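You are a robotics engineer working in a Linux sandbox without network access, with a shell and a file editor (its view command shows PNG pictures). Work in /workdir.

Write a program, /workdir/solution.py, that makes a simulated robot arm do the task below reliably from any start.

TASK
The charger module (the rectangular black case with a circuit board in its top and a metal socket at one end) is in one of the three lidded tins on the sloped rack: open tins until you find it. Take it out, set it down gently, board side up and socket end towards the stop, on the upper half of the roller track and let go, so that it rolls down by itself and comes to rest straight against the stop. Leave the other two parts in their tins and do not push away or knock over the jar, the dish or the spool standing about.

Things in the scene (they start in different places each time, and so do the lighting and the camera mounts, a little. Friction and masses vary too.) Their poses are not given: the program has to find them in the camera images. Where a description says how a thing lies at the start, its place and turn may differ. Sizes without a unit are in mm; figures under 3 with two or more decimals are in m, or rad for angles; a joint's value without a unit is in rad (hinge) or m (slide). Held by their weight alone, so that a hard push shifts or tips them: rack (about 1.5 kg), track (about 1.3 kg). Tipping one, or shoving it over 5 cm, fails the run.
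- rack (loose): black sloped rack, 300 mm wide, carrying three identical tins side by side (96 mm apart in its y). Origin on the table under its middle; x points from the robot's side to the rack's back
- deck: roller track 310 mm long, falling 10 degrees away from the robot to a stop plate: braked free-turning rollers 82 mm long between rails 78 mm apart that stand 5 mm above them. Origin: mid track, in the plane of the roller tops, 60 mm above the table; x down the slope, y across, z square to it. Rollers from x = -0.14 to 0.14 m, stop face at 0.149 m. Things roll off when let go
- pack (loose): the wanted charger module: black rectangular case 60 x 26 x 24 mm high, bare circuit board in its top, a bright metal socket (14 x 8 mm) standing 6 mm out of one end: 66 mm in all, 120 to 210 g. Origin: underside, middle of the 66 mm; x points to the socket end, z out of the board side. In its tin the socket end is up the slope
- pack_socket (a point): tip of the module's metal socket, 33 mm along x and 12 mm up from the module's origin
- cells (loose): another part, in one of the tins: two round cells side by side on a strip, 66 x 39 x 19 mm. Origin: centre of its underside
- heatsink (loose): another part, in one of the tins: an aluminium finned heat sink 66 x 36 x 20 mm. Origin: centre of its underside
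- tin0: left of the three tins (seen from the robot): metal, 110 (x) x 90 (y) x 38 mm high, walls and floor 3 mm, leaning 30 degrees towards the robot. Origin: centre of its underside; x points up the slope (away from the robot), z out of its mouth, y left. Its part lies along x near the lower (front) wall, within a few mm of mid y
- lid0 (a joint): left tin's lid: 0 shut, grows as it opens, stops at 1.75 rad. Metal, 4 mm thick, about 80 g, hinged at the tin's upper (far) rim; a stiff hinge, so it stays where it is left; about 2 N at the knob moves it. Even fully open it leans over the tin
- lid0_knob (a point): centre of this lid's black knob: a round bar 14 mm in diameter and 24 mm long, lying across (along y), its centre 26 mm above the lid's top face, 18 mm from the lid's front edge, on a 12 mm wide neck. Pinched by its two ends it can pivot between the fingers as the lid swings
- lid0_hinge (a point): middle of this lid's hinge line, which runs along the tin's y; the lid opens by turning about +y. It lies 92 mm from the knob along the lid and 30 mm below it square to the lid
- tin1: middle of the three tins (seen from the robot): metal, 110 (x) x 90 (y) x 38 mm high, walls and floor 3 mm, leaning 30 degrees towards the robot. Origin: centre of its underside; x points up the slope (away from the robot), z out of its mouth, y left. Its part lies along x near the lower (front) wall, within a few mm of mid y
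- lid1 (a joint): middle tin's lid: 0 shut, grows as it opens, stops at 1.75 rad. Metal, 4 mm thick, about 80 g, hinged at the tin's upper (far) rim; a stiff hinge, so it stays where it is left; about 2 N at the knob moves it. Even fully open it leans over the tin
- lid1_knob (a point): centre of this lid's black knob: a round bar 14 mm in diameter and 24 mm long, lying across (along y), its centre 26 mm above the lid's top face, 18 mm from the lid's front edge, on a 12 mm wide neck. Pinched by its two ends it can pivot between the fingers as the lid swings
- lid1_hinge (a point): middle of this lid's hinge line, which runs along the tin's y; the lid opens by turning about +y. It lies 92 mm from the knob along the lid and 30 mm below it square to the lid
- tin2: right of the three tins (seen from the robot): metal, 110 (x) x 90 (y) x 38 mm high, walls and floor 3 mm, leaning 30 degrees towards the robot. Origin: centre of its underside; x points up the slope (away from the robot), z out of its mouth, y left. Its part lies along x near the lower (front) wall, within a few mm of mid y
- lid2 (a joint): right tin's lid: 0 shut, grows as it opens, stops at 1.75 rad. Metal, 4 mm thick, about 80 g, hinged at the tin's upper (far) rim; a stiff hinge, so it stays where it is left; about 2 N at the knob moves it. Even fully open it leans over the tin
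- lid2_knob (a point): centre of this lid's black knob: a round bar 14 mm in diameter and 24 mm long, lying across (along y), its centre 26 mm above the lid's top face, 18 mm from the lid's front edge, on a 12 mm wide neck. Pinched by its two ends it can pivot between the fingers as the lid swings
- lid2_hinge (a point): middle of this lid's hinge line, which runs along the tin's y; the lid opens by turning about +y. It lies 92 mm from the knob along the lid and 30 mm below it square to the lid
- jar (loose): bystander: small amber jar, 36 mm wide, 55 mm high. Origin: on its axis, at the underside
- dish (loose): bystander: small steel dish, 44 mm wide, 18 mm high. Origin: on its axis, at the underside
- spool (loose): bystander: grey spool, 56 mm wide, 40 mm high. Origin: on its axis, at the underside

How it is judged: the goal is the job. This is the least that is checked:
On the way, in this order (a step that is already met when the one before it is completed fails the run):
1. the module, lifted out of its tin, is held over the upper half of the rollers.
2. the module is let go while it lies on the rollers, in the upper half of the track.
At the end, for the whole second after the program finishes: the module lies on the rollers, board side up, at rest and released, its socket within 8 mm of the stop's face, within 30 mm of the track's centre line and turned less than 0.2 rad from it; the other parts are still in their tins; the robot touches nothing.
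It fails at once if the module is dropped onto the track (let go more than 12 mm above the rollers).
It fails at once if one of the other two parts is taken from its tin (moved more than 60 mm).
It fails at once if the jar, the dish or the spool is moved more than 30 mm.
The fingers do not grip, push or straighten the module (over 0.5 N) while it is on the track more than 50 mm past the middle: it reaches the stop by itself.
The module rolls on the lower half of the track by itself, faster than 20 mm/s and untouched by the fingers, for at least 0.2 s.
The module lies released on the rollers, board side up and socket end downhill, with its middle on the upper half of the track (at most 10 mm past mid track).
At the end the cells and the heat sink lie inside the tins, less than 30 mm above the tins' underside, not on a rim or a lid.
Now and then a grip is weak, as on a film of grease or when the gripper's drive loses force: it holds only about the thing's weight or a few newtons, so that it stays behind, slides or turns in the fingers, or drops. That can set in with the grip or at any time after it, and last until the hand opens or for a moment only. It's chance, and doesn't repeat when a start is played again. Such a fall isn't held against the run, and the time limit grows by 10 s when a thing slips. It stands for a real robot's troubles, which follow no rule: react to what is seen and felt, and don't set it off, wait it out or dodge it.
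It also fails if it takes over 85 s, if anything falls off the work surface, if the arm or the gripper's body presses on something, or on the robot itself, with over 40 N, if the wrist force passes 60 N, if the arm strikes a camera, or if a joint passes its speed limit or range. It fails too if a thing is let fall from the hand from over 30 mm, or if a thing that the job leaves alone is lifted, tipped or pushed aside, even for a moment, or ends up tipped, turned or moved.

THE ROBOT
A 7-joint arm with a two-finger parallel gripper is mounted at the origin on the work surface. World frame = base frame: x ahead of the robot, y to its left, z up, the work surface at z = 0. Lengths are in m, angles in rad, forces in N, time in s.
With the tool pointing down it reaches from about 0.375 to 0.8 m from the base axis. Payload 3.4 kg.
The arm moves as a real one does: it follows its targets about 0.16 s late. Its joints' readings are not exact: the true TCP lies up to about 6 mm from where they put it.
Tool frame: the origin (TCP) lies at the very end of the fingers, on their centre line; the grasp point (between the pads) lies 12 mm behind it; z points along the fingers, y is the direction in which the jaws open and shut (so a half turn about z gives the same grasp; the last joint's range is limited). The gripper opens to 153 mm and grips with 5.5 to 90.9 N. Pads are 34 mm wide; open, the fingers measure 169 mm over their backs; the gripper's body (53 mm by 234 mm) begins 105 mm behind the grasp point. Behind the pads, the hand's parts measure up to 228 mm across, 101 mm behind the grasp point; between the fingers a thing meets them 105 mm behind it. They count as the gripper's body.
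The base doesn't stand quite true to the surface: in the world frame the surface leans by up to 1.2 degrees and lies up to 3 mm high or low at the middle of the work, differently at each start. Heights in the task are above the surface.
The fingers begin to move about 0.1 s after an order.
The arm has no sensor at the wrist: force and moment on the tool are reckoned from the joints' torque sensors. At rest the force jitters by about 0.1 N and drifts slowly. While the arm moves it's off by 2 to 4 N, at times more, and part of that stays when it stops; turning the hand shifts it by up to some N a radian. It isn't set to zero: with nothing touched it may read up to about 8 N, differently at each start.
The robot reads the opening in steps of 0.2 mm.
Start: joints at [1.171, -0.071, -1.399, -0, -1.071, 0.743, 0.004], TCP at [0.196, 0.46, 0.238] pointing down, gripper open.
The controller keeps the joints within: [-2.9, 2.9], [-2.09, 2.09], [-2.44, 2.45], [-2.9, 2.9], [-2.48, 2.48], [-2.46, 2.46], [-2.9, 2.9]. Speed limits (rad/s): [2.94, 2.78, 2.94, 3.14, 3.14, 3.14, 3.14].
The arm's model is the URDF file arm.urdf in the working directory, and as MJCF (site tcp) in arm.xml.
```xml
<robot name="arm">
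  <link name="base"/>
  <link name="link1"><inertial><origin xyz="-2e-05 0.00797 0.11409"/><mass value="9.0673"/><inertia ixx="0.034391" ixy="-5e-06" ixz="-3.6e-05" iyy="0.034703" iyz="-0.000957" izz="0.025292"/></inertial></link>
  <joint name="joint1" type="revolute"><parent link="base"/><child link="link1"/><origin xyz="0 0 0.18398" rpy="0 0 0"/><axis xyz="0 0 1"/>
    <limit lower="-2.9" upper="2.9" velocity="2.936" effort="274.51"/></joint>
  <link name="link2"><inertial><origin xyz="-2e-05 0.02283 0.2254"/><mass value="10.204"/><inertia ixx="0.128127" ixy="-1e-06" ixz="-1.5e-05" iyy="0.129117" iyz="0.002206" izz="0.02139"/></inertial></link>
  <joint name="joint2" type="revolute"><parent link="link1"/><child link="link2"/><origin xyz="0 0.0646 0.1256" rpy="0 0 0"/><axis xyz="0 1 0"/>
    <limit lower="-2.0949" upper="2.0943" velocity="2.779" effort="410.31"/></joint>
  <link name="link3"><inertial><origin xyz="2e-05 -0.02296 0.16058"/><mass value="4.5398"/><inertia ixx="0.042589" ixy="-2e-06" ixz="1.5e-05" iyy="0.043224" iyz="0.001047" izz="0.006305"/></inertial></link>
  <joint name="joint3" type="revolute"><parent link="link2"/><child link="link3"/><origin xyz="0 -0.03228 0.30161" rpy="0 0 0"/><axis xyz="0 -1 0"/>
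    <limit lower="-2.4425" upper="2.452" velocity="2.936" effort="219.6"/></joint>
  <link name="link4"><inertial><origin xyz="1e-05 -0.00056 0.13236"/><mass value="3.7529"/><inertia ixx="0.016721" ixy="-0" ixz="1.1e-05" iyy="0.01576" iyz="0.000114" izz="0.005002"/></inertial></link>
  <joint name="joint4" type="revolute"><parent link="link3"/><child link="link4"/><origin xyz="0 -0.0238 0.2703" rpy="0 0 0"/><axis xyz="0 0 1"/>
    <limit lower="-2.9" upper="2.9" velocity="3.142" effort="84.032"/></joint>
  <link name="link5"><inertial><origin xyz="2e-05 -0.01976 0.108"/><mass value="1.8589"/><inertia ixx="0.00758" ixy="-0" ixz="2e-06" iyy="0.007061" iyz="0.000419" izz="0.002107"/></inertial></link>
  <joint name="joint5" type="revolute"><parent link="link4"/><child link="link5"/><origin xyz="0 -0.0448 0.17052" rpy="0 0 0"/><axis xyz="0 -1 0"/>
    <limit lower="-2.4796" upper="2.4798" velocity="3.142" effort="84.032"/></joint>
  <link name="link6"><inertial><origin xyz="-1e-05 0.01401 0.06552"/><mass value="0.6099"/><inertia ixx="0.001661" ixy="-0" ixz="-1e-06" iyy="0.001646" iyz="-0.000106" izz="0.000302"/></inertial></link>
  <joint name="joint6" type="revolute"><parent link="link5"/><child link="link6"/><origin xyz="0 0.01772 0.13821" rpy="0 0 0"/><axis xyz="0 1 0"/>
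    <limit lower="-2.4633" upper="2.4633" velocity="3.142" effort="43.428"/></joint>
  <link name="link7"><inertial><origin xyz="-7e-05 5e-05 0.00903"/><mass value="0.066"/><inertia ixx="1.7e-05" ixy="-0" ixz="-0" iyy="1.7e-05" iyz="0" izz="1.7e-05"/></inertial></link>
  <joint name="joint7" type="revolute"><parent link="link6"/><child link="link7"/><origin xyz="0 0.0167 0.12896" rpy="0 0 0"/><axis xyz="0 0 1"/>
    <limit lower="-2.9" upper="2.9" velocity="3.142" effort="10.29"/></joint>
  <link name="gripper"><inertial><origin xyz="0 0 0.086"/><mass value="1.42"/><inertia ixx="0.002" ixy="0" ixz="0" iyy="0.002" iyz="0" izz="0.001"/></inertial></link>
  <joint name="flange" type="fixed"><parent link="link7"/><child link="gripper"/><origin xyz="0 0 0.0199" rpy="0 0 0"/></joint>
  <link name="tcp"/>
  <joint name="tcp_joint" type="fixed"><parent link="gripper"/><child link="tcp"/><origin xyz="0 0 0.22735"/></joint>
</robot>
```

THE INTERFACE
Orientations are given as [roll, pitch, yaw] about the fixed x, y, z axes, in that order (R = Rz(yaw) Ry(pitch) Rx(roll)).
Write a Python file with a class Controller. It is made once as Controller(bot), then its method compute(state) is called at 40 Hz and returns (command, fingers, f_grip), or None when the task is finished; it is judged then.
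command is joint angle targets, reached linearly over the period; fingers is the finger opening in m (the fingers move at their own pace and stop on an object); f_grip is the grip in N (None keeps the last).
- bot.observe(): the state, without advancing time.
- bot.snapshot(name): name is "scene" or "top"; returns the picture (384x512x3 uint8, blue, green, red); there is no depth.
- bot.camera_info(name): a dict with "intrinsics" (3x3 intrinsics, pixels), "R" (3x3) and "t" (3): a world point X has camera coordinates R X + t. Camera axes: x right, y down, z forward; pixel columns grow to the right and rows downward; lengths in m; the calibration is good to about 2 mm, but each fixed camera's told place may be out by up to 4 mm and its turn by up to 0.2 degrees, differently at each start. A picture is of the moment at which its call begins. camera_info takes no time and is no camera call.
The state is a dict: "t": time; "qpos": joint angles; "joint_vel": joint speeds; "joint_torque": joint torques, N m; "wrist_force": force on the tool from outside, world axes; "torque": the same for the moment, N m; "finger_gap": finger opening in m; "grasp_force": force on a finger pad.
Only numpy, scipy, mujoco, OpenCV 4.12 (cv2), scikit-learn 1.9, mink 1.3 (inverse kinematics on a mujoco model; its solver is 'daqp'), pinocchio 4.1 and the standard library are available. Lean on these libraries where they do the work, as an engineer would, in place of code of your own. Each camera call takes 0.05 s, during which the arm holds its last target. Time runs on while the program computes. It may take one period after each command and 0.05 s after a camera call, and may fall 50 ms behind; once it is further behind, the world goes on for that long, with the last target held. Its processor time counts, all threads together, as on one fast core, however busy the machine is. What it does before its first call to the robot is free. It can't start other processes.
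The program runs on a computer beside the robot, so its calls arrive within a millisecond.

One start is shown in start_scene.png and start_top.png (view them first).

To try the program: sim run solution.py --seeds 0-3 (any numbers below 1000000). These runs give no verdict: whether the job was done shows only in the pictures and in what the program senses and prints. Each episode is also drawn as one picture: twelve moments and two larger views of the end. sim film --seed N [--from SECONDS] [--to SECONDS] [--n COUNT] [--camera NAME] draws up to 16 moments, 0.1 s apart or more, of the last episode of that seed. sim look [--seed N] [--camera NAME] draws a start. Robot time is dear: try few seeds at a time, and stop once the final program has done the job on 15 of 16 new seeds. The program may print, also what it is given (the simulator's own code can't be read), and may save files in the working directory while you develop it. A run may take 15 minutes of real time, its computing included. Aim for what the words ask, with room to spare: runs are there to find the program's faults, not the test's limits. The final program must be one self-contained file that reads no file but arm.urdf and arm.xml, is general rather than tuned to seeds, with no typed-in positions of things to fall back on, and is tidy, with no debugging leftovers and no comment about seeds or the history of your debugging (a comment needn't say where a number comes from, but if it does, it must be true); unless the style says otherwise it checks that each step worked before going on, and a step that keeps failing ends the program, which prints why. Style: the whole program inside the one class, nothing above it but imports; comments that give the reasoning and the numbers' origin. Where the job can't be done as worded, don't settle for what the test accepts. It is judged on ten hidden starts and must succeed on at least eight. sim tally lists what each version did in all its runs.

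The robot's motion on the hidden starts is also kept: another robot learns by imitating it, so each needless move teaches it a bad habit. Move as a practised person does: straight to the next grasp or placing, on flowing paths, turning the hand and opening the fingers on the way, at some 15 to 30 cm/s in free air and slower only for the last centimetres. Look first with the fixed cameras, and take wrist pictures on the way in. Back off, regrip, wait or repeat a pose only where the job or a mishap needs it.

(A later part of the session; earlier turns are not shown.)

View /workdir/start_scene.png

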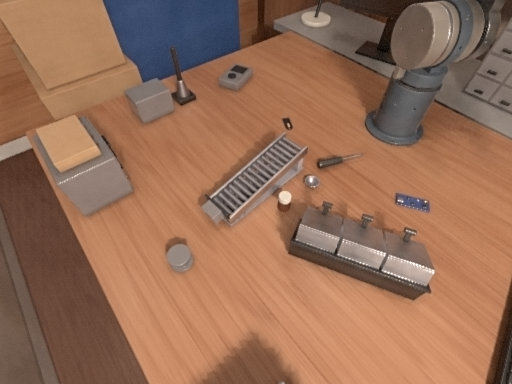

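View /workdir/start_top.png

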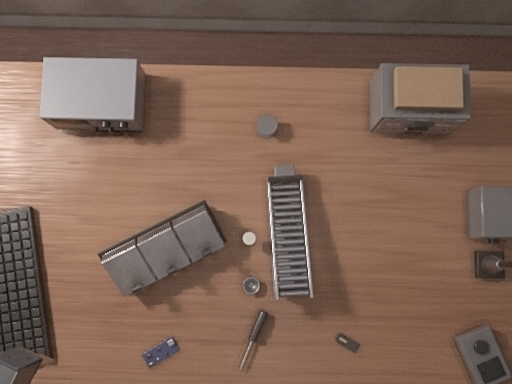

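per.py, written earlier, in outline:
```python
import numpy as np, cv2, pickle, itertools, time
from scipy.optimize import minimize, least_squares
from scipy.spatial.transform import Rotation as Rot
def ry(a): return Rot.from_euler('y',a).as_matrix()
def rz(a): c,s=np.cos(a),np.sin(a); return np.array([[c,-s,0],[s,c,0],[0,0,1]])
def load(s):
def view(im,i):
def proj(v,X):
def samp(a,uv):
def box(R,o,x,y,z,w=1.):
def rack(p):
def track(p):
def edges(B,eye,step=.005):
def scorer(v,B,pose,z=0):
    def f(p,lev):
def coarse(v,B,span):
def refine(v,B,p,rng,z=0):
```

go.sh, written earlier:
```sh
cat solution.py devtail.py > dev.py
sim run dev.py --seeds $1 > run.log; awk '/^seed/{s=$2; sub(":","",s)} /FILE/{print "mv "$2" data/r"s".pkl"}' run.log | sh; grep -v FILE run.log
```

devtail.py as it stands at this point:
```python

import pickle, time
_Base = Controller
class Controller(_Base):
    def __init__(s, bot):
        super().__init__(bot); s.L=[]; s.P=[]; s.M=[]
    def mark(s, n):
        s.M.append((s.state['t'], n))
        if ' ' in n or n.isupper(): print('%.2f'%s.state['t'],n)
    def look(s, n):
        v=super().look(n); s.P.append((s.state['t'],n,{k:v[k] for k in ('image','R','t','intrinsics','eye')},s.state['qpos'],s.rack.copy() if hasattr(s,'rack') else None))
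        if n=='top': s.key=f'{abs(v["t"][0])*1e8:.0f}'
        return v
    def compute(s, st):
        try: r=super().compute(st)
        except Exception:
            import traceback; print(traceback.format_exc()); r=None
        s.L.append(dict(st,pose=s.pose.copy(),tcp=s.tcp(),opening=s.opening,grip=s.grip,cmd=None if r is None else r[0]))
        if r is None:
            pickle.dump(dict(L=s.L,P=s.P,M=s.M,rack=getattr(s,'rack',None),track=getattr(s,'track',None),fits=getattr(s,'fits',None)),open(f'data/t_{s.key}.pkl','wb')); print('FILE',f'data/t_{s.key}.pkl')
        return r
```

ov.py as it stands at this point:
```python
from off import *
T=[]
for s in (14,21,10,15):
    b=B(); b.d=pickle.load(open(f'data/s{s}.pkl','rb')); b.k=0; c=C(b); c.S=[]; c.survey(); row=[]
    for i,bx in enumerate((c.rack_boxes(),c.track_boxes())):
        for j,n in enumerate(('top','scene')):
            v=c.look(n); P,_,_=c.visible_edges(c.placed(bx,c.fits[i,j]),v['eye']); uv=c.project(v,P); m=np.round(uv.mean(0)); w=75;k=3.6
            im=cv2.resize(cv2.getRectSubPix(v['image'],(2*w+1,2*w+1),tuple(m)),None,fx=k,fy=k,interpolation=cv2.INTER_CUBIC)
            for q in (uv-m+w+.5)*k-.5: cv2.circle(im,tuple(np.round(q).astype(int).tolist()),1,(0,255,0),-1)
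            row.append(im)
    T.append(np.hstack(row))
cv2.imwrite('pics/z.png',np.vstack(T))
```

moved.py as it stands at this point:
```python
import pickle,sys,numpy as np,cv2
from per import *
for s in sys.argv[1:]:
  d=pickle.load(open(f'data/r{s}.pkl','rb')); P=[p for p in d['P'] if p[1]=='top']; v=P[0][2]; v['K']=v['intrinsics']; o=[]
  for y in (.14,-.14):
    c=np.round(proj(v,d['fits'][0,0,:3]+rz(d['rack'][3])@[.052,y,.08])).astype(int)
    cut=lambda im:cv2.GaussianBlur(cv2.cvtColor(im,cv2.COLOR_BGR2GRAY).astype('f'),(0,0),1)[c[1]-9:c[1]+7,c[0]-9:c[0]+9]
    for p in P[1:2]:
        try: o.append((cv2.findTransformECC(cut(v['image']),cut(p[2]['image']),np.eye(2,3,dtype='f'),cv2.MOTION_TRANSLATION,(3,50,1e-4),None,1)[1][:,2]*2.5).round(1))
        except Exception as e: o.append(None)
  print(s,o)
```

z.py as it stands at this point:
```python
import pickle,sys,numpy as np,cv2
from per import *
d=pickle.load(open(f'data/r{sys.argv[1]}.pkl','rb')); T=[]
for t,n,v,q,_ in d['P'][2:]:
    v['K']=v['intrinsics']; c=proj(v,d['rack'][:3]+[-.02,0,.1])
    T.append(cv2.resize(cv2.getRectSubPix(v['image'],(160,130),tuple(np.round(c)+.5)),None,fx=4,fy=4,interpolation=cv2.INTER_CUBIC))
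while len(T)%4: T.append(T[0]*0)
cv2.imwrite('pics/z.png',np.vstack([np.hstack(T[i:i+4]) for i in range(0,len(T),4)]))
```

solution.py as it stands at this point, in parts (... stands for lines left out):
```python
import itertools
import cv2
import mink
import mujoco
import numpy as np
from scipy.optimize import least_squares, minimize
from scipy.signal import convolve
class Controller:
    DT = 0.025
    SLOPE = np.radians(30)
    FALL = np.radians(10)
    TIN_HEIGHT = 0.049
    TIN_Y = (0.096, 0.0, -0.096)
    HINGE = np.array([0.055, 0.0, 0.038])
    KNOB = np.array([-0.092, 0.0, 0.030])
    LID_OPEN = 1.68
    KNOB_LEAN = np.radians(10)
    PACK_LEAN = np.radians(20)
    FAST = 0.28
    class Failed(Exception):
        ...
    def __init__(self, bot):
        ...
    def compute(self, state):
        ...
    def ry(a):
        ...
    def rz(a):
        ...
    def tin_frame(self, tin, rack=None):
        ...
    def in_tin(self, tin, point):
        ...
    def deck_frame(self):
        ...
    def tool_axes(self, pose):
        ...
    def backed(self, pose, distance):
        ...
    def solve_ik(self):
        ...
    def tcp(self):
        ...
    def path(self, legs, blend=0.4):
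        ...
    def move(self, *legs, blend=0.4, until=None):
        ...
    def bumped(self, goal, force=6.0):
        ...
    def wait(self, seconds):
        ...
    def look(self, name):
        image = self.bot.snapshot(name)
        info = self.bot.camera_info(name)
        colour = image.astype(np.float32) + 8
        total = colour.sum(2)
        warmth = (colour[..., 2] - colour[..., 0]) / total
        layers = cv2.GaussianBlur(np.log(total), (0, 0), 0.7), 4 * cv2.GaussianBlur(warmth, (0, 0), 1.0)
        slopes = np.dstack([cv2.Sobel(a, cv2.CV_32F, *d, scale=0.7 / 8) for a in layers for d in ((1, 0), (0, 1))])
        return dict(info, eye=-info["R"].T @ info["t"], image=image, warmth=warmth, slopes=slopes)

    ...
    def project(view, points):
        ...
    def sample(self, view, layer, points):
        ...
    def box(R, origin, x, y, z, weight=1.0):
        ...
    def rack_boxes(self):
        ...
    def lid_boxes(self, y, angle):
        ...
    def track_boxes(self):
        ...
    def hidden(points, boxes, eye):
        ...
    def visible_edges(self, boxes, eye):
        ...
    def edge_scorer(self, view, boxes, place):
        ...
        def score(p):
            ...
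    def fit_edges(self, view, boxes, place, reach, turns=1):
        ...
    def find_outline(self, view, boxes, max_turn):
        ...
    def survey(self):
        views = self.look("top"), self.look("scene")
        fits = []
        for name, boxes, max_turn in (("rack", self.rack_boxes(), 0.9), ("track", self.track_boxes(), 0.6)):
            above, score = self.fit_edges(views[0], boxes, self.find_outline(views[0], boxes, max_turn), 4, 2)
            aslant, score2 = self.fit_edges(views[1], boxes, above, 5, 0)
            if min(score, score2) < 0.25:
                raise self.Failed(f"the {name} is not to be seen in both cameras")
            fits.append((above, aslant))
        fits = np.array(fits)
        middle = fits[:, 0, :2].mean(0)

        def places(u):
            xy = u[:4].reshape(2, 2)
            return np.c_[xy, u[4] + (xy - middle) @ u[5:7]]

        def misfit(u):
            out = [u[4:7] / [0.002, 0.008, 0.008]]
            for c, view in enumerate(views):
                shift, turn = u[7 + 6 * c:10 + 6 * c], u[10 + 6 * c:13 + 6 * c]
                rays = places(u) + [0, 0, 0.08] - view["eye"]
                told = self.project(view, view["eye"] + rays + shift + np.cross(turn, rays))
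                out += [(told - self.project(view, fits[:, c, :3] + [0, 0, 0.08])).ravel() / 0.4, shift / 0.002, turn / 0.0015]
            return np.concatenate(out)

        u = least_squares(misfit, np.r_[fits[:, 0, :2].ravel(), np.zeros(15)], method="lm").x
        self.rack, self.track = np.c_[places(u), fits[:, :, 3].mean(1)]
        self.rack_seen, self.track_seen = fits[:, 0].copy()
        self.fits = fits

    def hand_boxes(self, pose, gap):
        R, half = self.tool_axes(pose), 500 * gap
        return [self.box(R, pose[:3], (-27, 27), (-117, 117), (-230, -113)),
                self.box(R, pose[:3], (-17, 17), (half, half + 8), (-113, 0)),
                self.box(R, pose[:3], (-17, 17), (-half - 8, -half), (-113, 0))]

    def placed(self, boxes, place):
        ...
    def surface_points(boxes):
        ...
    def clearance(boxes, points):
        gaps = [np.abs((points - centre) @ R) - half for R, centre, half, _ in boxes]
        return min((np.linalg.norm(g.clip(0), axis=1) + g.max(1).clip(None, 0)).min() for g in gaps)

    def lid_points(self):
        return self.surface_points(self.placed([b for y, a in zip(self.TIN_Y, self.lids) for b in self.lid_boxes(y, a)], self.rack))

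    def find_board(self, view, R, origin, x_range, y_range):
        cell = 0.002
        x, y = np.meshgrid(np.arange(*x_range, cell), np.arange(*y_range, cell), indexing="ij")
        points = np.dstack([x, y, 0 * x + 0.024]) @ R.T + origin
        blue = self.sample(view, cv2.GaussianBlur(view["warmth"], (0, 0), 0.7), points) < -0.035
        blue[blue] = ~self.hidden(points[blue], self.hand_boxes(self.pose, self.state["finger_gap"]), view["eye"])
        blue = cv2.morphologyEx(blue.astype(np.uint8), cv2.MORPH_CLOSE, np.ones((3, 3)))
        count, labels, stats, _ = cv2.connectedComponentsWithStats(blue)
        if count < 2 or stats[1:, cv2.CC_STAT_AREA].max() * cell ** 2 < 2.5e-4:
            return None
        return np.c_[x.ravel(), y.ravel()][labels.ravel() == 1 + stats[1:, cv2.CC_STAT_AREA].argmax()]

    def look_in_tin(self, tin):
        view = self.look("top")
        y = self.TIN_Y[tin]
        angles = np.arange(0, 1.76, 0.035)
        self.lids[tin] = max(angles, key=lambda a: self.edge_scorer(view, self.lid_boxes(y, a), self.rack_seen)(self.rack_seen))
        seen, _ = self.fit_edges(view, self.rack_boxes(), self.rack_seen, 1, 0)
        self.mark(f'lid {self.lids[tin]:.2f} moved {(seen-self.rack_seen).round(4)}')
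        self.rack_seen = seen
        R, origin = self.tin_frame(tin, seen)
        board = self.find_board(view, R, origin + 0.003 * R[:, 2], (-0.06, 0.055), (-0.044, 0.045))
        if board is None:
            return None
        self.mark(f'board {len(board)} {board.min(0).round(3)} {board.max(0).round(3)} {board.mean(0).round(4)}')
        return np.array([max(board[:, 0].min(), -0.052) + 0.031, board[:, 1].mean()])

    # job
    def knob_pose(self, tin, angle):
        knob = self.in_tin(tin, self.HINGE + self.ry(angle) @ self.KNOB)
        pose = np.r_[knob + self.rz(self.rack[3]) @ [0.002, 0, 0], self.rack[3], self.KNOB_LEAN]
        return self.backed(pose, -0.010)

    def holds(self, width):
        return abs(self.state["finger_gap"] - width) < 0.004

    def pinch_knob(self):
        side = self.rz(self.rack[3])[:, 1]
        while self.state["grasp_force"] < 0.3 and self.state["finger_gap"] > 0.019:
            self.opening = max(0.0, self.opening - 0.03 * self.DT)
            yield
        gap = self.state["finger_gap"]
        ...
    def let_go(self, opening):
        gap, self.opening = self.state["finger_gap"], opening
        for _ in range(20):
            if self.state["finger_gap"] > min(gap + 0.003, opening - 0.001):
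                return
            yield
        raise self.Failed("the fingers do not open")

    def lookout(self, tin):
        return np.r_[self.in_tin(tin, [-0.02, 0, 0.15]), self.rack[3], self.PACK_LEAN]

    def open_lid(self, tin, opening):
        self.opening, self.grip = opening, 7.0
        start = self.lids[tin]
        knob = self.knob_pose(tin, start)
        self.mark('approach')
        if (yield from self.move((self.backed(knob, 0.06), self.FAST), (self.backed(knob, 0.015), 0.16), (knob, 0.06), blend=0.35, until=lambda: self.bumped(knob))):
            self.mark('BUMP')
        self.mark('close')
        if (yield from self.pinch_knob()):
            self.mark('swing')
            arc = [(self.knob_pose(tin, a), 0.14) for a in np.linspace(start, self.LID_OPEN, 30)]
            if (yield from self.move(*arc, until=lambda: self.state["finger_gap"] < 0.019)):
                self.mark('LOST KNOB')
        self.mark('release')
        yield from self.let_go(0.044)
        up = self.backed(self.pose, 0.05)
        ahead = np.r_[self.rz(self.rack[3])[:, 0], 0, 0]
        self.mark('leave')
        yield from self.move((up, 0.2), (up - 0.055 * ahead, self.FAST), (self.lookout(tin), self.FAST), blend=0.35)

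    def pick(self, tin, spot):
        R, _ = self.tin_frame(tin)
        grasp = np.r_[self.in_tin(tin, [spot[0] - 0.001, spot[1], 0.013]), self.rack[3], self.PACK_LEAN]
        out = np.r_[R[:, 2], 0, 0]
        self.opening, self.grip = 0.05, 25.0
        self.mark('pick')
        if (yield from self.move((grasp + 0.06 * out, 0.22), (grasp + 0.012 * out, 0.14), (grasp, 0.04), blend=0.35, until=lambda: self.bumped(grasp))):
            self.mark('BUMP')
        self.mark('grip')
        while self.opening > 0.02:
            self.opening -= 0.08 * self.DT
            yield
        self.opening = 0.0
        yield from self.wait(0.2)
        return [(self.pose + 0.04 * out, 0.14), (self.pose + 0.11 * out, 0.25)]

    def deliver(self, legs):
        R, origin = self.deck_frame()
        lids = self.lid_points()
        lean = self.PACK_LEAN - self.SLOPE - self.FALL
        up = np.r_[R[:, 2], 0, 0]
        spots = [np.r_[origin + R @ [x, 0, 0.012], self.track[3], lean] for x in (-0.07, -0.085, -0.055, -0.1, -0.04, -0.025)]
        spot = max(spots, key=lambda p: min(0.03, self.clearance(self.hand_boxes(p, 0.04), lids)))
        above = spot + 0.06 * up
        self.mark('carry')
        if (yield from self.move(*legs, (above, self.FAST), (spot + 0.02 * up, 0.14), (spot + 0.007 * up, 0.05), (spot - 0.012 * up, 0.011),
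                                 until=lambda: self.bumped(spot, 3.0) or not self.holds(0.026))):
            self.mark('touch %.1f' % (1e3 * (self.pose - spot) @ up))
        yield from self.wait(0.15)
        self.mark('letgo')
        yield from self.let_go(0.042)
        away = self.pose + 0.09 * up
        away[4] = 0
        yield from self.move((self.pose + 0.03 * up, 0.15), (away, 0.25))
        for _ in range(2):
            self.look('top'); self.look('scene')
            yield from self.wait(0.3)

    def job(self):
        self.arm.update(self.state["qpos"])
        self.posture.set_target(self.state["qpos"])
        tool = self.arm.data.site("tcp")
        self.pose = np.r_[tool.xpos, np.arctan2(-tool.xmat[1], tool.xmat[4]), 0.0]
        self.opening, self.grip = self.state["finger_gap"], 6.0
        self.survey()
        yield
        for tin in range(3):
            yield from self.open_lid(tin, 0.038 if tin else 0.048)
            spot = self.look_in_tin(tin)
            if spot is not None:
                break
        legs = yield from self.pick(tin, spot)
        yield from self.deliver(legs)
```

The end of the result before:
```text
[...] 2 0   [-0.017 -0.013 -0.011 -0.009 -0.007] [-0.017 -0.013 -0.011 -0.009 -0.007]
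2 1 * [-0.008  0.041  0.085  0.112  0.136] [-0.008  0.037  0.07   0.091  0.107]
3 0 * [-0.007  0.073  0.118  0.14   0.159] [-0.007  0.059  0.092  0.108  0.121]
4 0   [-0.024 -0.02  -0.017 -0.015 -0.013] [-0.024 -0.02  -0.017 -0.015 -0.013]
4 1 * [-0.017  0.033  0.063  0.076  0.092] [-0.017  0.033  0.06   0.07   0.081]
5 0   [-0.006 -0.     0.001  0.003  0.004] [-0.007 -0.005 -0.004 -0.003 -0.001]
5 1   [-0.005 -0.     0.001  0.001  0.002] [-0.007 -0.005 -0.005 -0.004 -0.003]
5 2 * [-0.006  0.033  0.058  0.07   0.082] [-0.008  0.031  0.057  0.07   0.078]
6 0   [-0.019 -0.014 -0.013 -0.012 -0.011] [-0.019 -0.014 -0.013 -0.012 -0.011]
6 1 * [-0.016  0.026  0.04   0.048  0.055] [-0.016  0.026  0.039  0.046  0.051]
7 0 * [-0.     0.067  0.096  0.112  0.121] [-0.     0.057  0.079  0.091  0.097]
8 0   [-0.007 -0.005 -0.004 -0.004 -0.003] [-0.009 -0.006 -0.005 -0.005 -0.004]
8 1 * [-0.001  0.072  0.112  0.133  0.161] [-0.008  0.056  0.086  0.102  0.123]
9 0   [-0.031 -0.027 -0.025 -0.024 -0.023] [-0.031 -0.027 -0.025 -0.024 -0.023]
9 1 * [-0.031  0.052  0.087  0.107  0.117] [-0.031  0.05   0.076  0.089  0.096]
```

```bash
cd /workdir; python - <<'E'
s=open('solution.py').read()
s=s.replace('''        return dict(info, eye=-info["R"].T @ info["t"], image=image, warmth=warmth, slopes=slopes)''',
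'''        blue = cv2.GaussianBlur((colour[..., 0] - colour[..., 1:].max(2)) / total, (0, 0), 0.8)
        return dict(info, eye=-info["R"].T @ info["t"], image=image, warmth=warmth, blue=blue, slopes=slopes)''')
s=s.replace('''        return [self.box(R, pose[:3], (-27, 27), (-117, 117), (-230, -113)),''','''        return [self.box(R, pose[:3], (-75, 75), (-75, 75), (-440, -310)),
                self.box(R, pose[:3], (-27, 27), (-117, 117), (-230, -113)),''')
a=s.index('    def find_board'); b=s.index('    # job\n')
s=s[:a]+'''    def find_board(self, view, R, origin, x_range, y_range):
        cell = 0.002
        x, y = np.meshgrid(np.arange(*x_range, cell), np.arange(*y_range, cell), indexing="ij")
        points = np.dstack([x, y, 0 * x + 0.024]) @ R.T + origin
        blue = self.sample(view, view["blue"], points)
        blue -= max(np.percentile(blue, 70), -0.03)
        hand = [(A, c, h + 0.008, w) for A, c, h, w in self.hand_boxes(self.pose, self.state["finger_gap"])]
        blue[self.hidden(points.reshape(-1, 3), hand, view["eye"]).reshape(x.shape)] = 0
        mask = cv2.morphologyEx((blue > max(0.022, 0.3 * blue.max())).astype(np.uint8), cv2.MORPH_CLOSE, np.ones((3, 3)))
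        count, labels, stats, _ = cv2.connectedComponentsWithStats(mask)
        if count < 2 or stats[1:, cv2.CC_STAT_AREA].max() * cell ** 2 < 2e-4:
            return None
        return np.c_[x.ravel(), y.ravel()][labels.ravel() == 1 + stats[1:, cv2.CC_STAT_AREA].argmax()]

    def measure_lid(self, tin, top, low, high):
        views = zip((top, self.look("scene")), self.rack_seen)
        angles = np.arange(max(low, 0.0), min(high, 1.75), 0.04)
        scores = [[self.edge_scorer(view, self.lid_boxes(self.TIN_Y[tin], a), rack)(rack) for a in angles] for view, rack in views]
        self.lids[tin] = angles[np.sum(scores, 0).argmax()]
        self.mark(f'lid {self.lids[tin]:.2f} {angles[np.argmax(scores,1)].round(2)} {np.max(scores,1).round(2)}')

    def follow_rack(self, top):
        seen, _ = self.fit_edges(top, self.rack_boxes(), self.rack_seen[0], 1, 0)
        moved = seen - self.rack_seen[0]
        self.mark(f'moved {moved.round(4)}')
        self.rack_seen += moved
        return moved

    def find_in_tin(self, top, tin):
        R, origin = self.tin_frame(tin, self.rack_seen[0])
        board = self.find_board(top, R, origin + 0.003 * R[:, 2], (-0.056, 0.03), (-0.042, 0.043))
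        if board is None:
            return None
        self.mark(f'board {len(board)} {board.min(0).round(3)} {board.max(0).round(3)} {board.mean(0).round(4)}')
        return np.array([max(board[:, 0].min() - 0.002, -0.052) + 0.03, board[:, 1].mean()])

'''+s[b:]
s=s.replace("fits[:, 0].copy()","fits.copy()\n        self.first_views = views")
a=s.index('    def lookout')
s=s[:a]+'''    def lookout(self, tin):
        eye = self.first_views[0]["eye"]
        inside = np.array([self.in_tin(tin, [x, y, 0.027]) for x in (-0.055, 0.0) for y in (-0.03, 0.0, 0.03)])
        for x in np.arange(-0.08, -0.17, -0.015):
            pose = np.r_[self.rack[:3] + self.rz(self.rack[3]) @ [x, self.TIN_Y[tin], 0.165], self.rack[3], self.PACK_LEAN]
            if not self.hidden(inside, [(R, c, h + 0.012, w) for R, c, h, w in self.hand_boxes(pose, 0.044)], eye).any():
                break
        return pose

    def open_lid(self, tin, opening):
        for _ in range(4):
            self.opening, self.grip = opening, 7.0
            start = self.lids[tin]
            knob = self.knob_pose(tin, start)
            self.mark('approach')
            if (yield from self.move((self.backed(knob, 0.06), self.FAST), (self.backed(knob, 0.015), 0.16), (knob, 0.06), blend=0.35, until=lambda: self.bumped(knob))):
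                self.mark('BUMP')
            self.mark('close')
            held = yield from self.pinch_knob()
            if held:
                self.mark('swing')
                arc = [(self.knob_pose(tin, a), 0.14) for a in np.linspace(start, self.LID_OPEN, 30)]
                held = not (yield from self.move(*arc, until=lambda: self.state["finger_gap"] < 0.019))
            self.mark('release' if held else 'LOST KNOB')
            yield from self.let_go(0.044)
            up = self.backed(self.pose, 0.05)
            ahead = np.r_[self.rz(self.rack[3])[:, 0], 0, 0]
            self.mark('leave')
            yield from self.move((up, 0.2), (up - 0.055 * ahead, self.FAST), (self.lookout(tin), self.FAST), blend=0.35)
            top = self.look("top")
            self.measure_lid(tin, top, 0, 1.75)
            self.follow_rack(top)
            if self.lids[tin] > 1.5 or held:
                return top
        raise self.Failed(f"lid {tin} will not open")

    def close_on(self, width):
        self.grip = 15.0
        while self.opening > width - 0.006:
            self.opening -= 0.08 * self.DT
            yield
        self.opening = 0.0
        yield from self.wait(0.15)
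        return self.holds(width)

    def pick(self, tin, spot):
        R, _ = self.tin_frame(tin)
        grasp = np.r_[self.in_tin(tin, [spot[0] - 0.001, spot[1], 0.013]), self.rack[3], self.PACK_LEAN]
        out = np.r_[R[:, 2], 0, 0]
        self.opening = 0.05
        self.mark('pick')
        if (yield from self.move((grasp + 0.06 * out, 0.22), (grasp + 0.012 * out, 0.14), (grasp, 0.04), blend=0.35, until=lambda: self.bumped(grasp))):
            self.mark('BUMP')
        self.mark('grip')
        yield from self.close_on(0.026)
        clear = self.pose + [0, 0, 0.045, 0, 0]
        return [(clear, 0.14), (np.r_[self.rack[:3] + self.rz(self.rack[3]) @ [-0.075, self.TIN_Y[tin], 0.145], grasp[3:]], 0.25)]

    def deliver(self, legs):
        R, origin = self.deck_frame()
        lids = self.lid_points()
        lean = self.PACK_LEAN - self.SLOPE - self.FALL
        up = np.r_[R[:, 2], 0, 0]
        spots = [np.r_[origin + R @ [x, 0, 0.0135], self.track[3], lean] for x in (-0.07, -0.085, -0.055, -0.1, -0.04, -0.025)]
        spot = max(spots, key=lambda p: min(0.03, self.clearance(self.hand_boxes(p, 0.04), lids)))
        above = spot + 0.06 * up
        self.mark('carry')
        if (yield from self.move(*legs, (above, self.FAST), (spot + 0.02 * up, 0.14), (spot + 0.006 * up, 0.05), (spot - 0.012 * up, 0.011),
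                                 until=lambda: self.bumped(spot, 3.0) or not self.holds(0.026))):
            self.mark('touch %.1f' % (1e3 * (self.pose - spot) @ up))
        if not self.holds(0.026):
            self.opening = 0.05
            yield from self.move((np.r_[self.pose[:2], 0.25, self.pose[3:]], 0.2), (self.home, 0.4))
            yield from self.wait(0.3)
            self.look('top'); self.look('scene')

    def job(self):
        self.arm.update(self.state["qpos"])
        self.posture.set_target(self.state["qpos"])
        tool = self.arm.data.site("tcp")
        self.home = self.pose = np.r_[tool.xpos, np.arctan2(-tool.xmat[1], tool.xmat[4]), 0.0]
        self.opening, self.grip = self.state["finger_gap"], 6.0
        self.survey()
        yield
        for tin in range(3):
            top = yield from self.open_lid(tin, 0.038 if tin else 0.048)
            spot = self.find_in_tin(top, tin)
            if spot is not None:
                break
        legs = yield from self.pick(tin, spot)
        yield from self.deliver(legs)
'''
open('solution.py','w').write(s)
t=open('devtail.py').read()
t=t.replace("        s.L.append(","""        F=FAULT.get(round(s.first_views[0]['t'][0],5)) if hasattr(s,'first_views') else None
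        if F and r is not None:
            t0=[m[0] for m in s.M if m[1]==F[0]]
            if t0 and F[1]<st['t']-t0[0]<F[1]+F[2]:
                if not hasattr(s,'g0'): s.g0=st['finger_gap']; print('%.2f FAULT'%st['t'])
                r=(r[0],s.g0+F[3],r[2])
        s.L.append(""")
open('devtail.py','w').write(t)
E
cat > faults.py <<'E'
import pickle,sys
F=eval(sys.argv[1]) if len(sys.argv)>1 else {}
print('FAULT =',{round(float(pickle.load(open(f'data/s{s}.pkl','rb'))['top_info']['t'][0]),5):v for s,v in F.items()})
E
sed -i 's/^cat solution.py devtail.py > dev.py/(cat solution.py devtail.py; python faults.py "${2:-dict()}") > dev.py/' go.sh
sh go.sh 1,3,7,0,8 "{1:('carry',1.3,.15,.004),3:('carry',.6,.15,.004),7:('carry',1.8,.15,.004),0:('carry',.8,.15,.004),8:('carry',1.5,.15,.004)}"
```

```text
seed 1: ran (15.23 s, 0.36 s of it while the program computed)
  peaks (forces smoothed over 0.04 s; joint_speed as a share of its limit): {'wrist_N': 6.57, 'joint_speed': 0.48}
  printed:
    4.48 centre -3.6 -0.0013
    7.68 lid 1.68 [1.68 1.68] [0.48 0.59]
    7.68 moved [ 0.0005  0.0005  0.     -0.006 ]
    7.68 board 242 [-0.052 -0.012] [-0.014  0.016] [-0.0329  0.0028]
    11.03 FAULT
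    11.38 touch 52.4
seed 3: ran (14.54 s, 0.34 s of it while the program computed)
  peaks (forces smoothed over 0.04 s; joint_speed as a share of its limit): {'wrist_N': 10.7, 'joint_speed': 0.46}
  printed:
    4.22 centre -3.2 -0.0013
    7.45 lid 1.64 [0.92 1.64] [0.41 0.31]
    7.45 moved [ 0.0005  0.0008  0.     -0.0073]
    7.45 board 340 [-0.048 -0.014] [0.008 0.012] [-0.0195  0.0001]
    10.14 FAULT
    10.44 touch 43.0
seed 7: ran (15.63 s, 0.36 s of it while the program computed)
  peaks (forces smoothed over 0.04 s; joint_speed as a share of its limit): {'wrist_N': 9.07, 'joint_speed': 0.45}
  printed:
    4.47 centre -2.4 -0.0013
    7.69 lid 1.68 [1.72 1.68] [0.42 0.35]
    7.69 moved [ 0.0018  0.0011  0.     -0.0175]
    7.69 board 380 [-0.052 -0.016] [0.008 0.012] [-0.0229 -0.0012]
    11.58 FAULT
    11.91 touch 60.0
seed 0: ran (18.97 s, 0.44 s of it while the program computed)
  peaks (forces smoothed over 0.04 s; joint_speed as a share of its limit): {'wrist_N': 8.92, 'joint_speed': 0.42}
  printed:
    3.36 centre -3.4 -0.0039
    6.73 lid 1.64 [1.64 1.72] [0.4  0.35]
    6.73 moved [ 0.0005  0.0001  0.     -0.0099]
    8.70 centre 3.3 0.0016
    11.93 lid 1.68 [1.68 1.68] [0.43 0.32]
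    11.93 moved [ 0.0008  0.0001  0.     -0.0051]
    11.93 board 331 [-0.052 -0.01 ] [-0.002  0.018] [-0.0271  0.0036]
    14.77 FAULT
    15.09 touch 61.4
seed 8: ran (19.94 s, 0.42 s of it while the program computed)
  peaks (forces smoothed over 0.04 s; joint_speed as a share of its limit): {'wrist_N': 7.88, 'joint_speed': 0.46}
  printed:
    3.58 centre -4.2 -0.0017
    6.83 lid 1.68 [1.68 1.68] [0.37 0.35]
    6.83 moved [-0.0002 -0.0003  0.      0.0023]
    11.79 lid 1.64 [1.64 1.64] [0.43 0.36]
    11.79 moved [ 0.0009 -0.0004  0.     -0.0066]
    11.79 board 313 [-0.052 -0.01 ] [0.004 0.014] [-0.0222  0.0029]
    15.37 FAULT
    15.67 touch 61.9
seed 0 drawn, picture: /workdir/pics/film_43_0.png
seed 1 drawn, picture: /workdir/pics/film_43_1.png
seed 3 drawn, picture: /workdir/pics/film_43_3.png
seed 7 drawn, picture: /workdir/pics/film_43_7.png
seed 8 drawn, picture: /workdir/pics/film_43_8.png
5 run
```

```bash
cd /workdir; cat > last.py <<'E'
import pickle,sys,numpy as np,cv2
from per import *
T=[]
for s in sys.argv[1:]:
    d=pickle.load(open(f'data/r{s}.pkl','rb')); X=(d['rack'][:3]+d['track'][:3])/2-[.04,0,0]
    for n in ('top','scene'):
        v=[p for p in d['P'] if p[1]==n][-1][2]; v['K']=v['intrinsics']
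        a=cv2.resize(cv2.getRectSubPix(v['image'],(220,140),tuple(np.round(proj(v,X))+.5)),None,fx=4,fy=4,interpolation=cv2.INTER_CUBIC); cv2.putText(a,s,(5,25),0,1,(0,255,255),2); T.append(a)
cv2.imwrite('pics/z.png',np.vstack([np.hstack(T[i:i+2]) for i in range(0,len(T),2)]))
E
python last.py 1 3 7 0 8
```

View /workdir/pics/z.png

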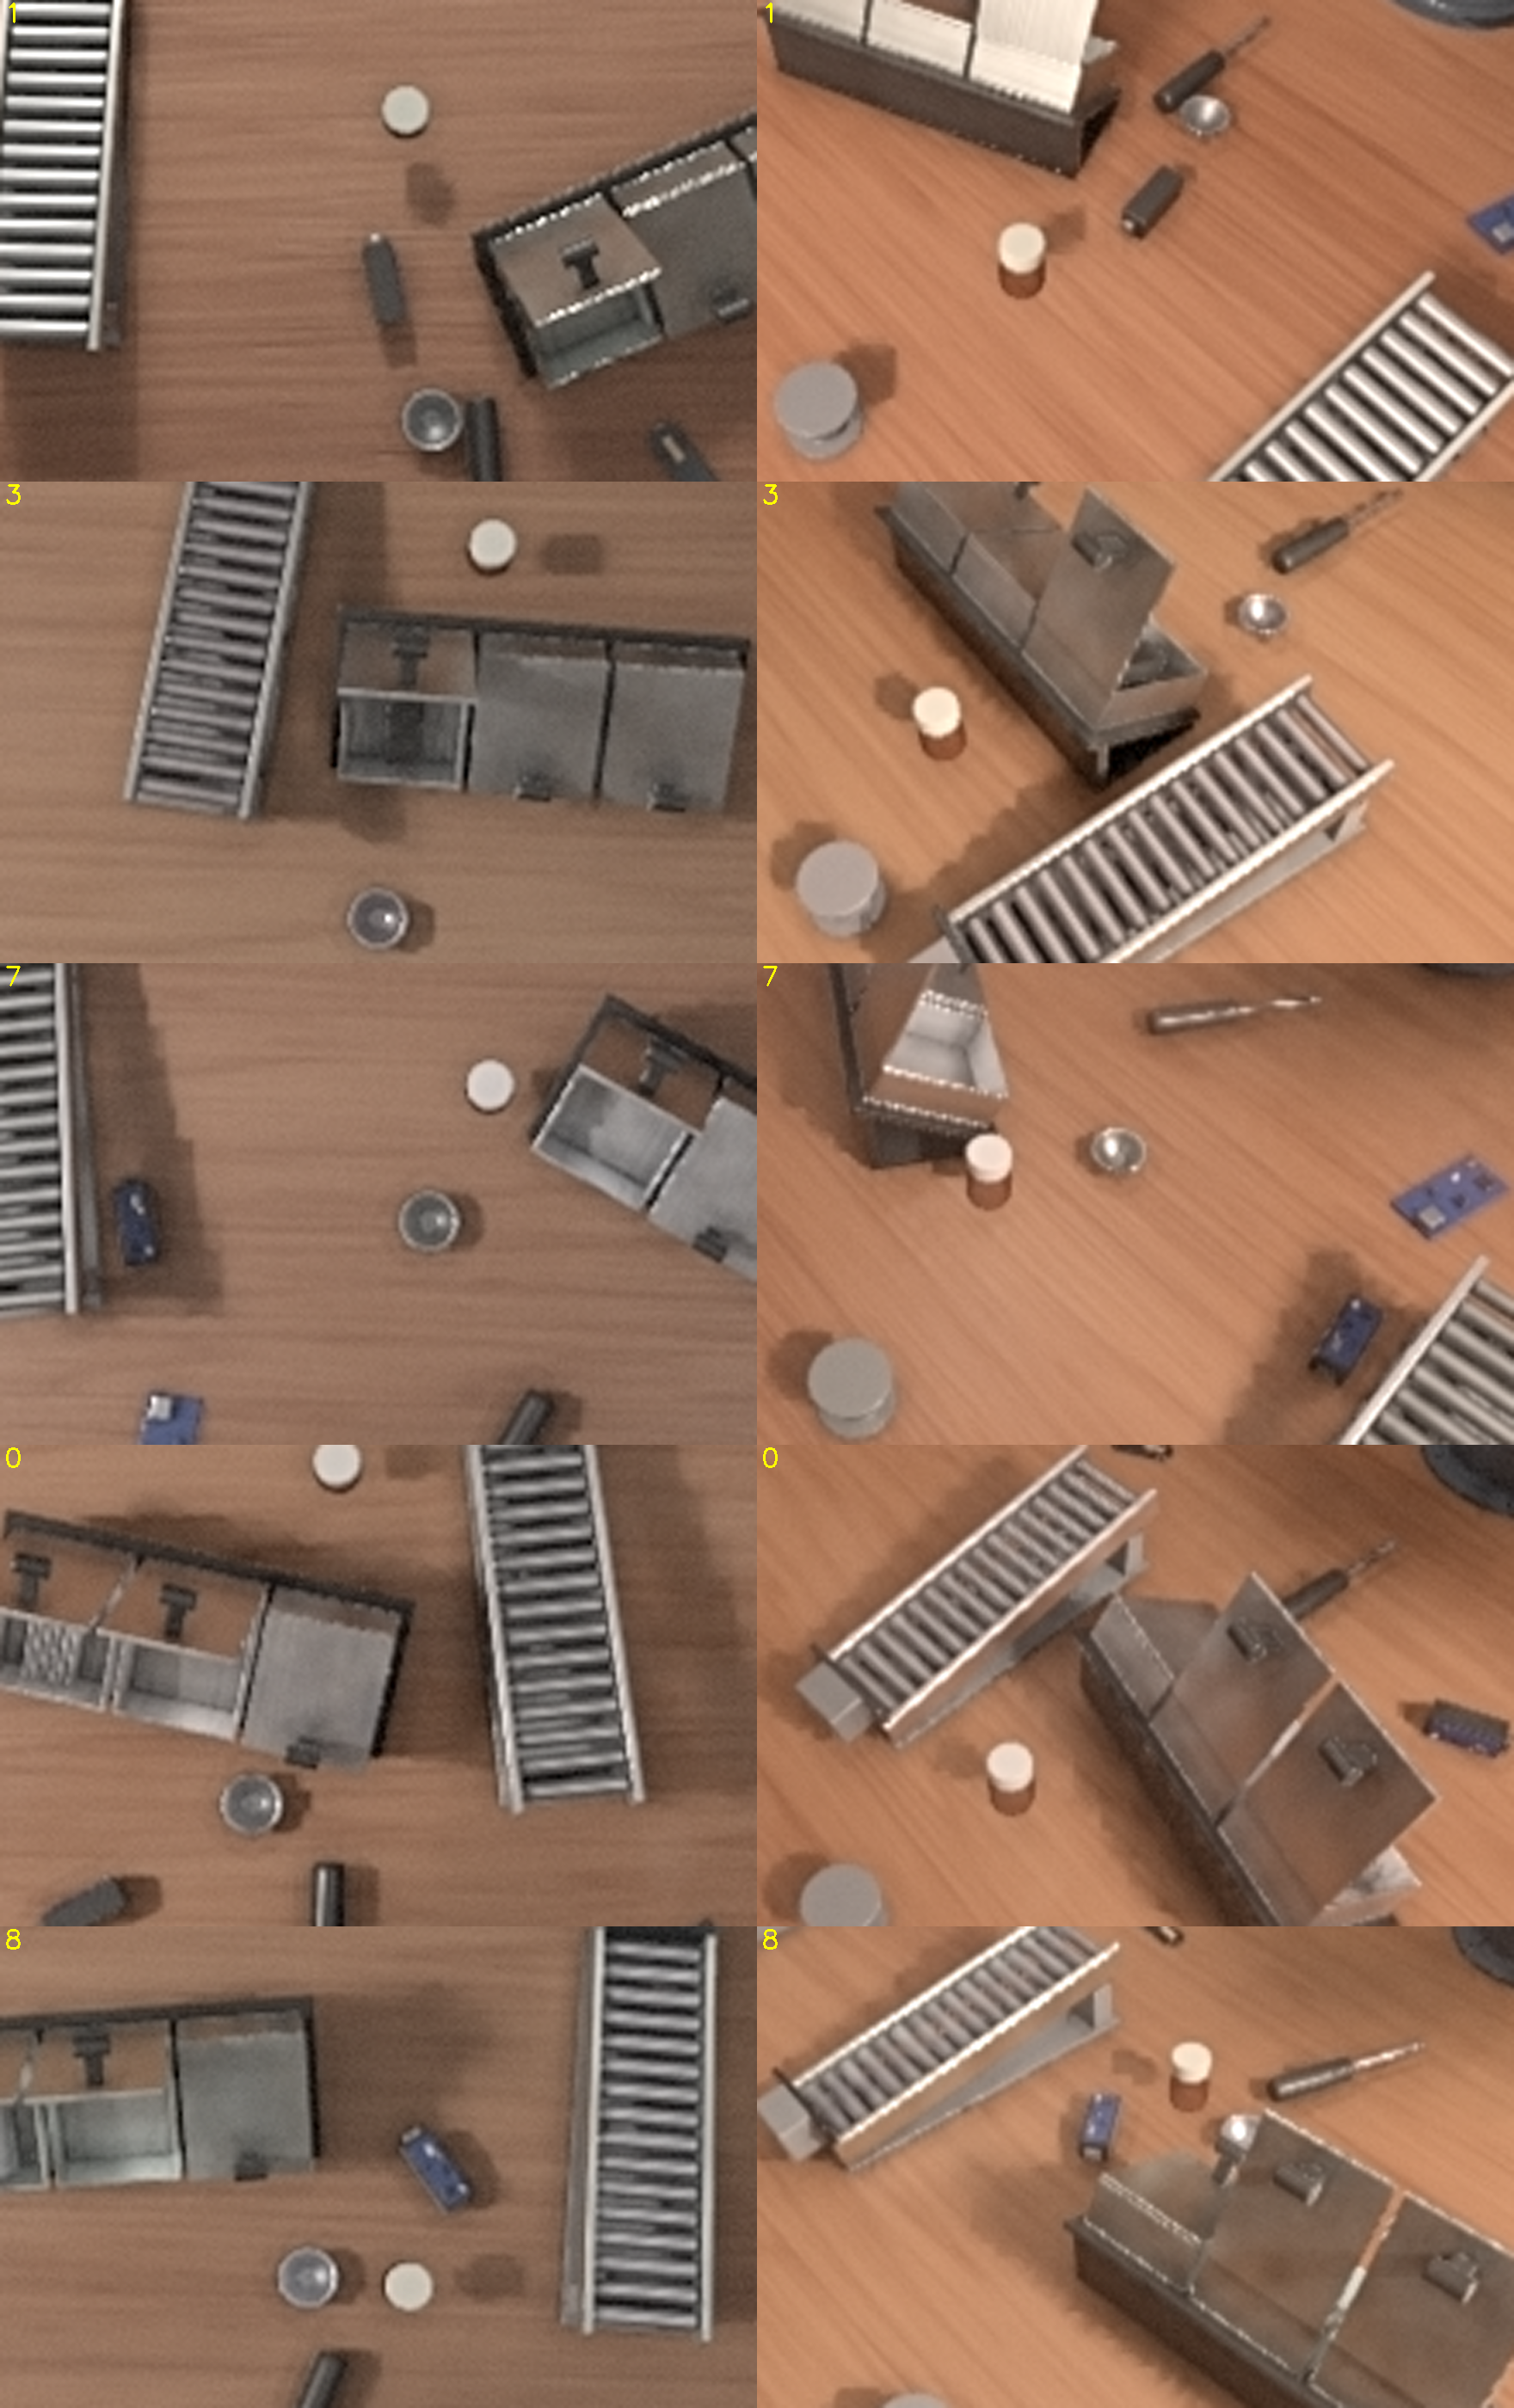

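```bash
cd /workdir; cp data/r1.pkl data/d1.pkl; for s in 0 3 7 8; do cp data/r$s.pkl data/d$s.pkl; done; cat > pat.py <<'E'
import pickle,numpy as np,cv2
from solution import Controller
np.set_printoptions(linewidth=220,suppress=True,precision=3)
class B:
    def snapshot(s,n): return s.v[n]['image']
    def camera_info(s,n): return s.v[n]
T=[]
x,y=np.meshgrid(np.arange(44,-44,-.25),np.arange(24,-24,-.25),indexing='ij'); G=np.dstack([x,y,0*x+24])/1e3
for s in (2,4,5,6,9):
    d=pickle.load(open(f'data/r{s}.pkl','rb')); b=B(); b.v={p[1]:p[2] for p in d['P']}; c=Controller(b); v=c.look('scene'); c.track=d['fits'][1,1]; R,o=c.deck_frame()
    c.pose=np.array([0,0,0,0,0.]); c.state={'finger_gap':.04}
    bd=c.find_board(v,R,o,(-.15,.16),(-.04,.04)); m=bd.mean(0); print(s,m,np.ptp(bd,axis=0))
    T.append(c.sample(v,v['image'],(G+[*m,0])@R.T+o))
for s in (7,8):
    d=pickle.load(open(f'data/d{s}.pkl','rb')); b=B(); b.v={p[1]:p[2] for p in d['P']}; c=Controller(b)
    for n in ('top','scene'):
        v=c.look(n); c.pose=np.array([0,0,0,0,0.]); c.state={'finger_gap':.04}
        bd=c.find_board(v,np.eye(3),np.zeros(3),(.42,.7),(-.3,.3)); m=bd.mean(0); e=np.linalg.svd(bd-m)[2][0]; e*=np.sign(e[0]); print(s,n,m,e)
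        T.append(c.sample(v,v['image'],G@c.rz(np.arctan2(e[1],e[0])).T+[*m,0]))
cv2.imwrite('pics/z.png',np.clip(np.hstack(T)*1.3,0,255))
E
python pat.py
```

View /workdir/pics/z.png

```text
2 [0.114 0.006] [0.052 0.024]
4 [0.113 0.002] [0.044 0.02 ]
5 [0.114 0.003] [0.056 0.022]
6 [0.115 0.002] [0.052 0.022]
9 [0.114 0.004] [0.056 0.022]
7 top [0.471 0.224] [0.968 0.251]
7 scene [0.471 0.227] [0.966 0.26 ]
8 top [ 0.537 -0.115] [0.783 0.621]
8 scene [ 0.542 -0.111] [0.785 0.62 ]
[ WARN:0@0.945] global loadsave.cpp:1063 imwrite_ Unsupported depth image for selected encoder is fallbacked to CV_8U.
```

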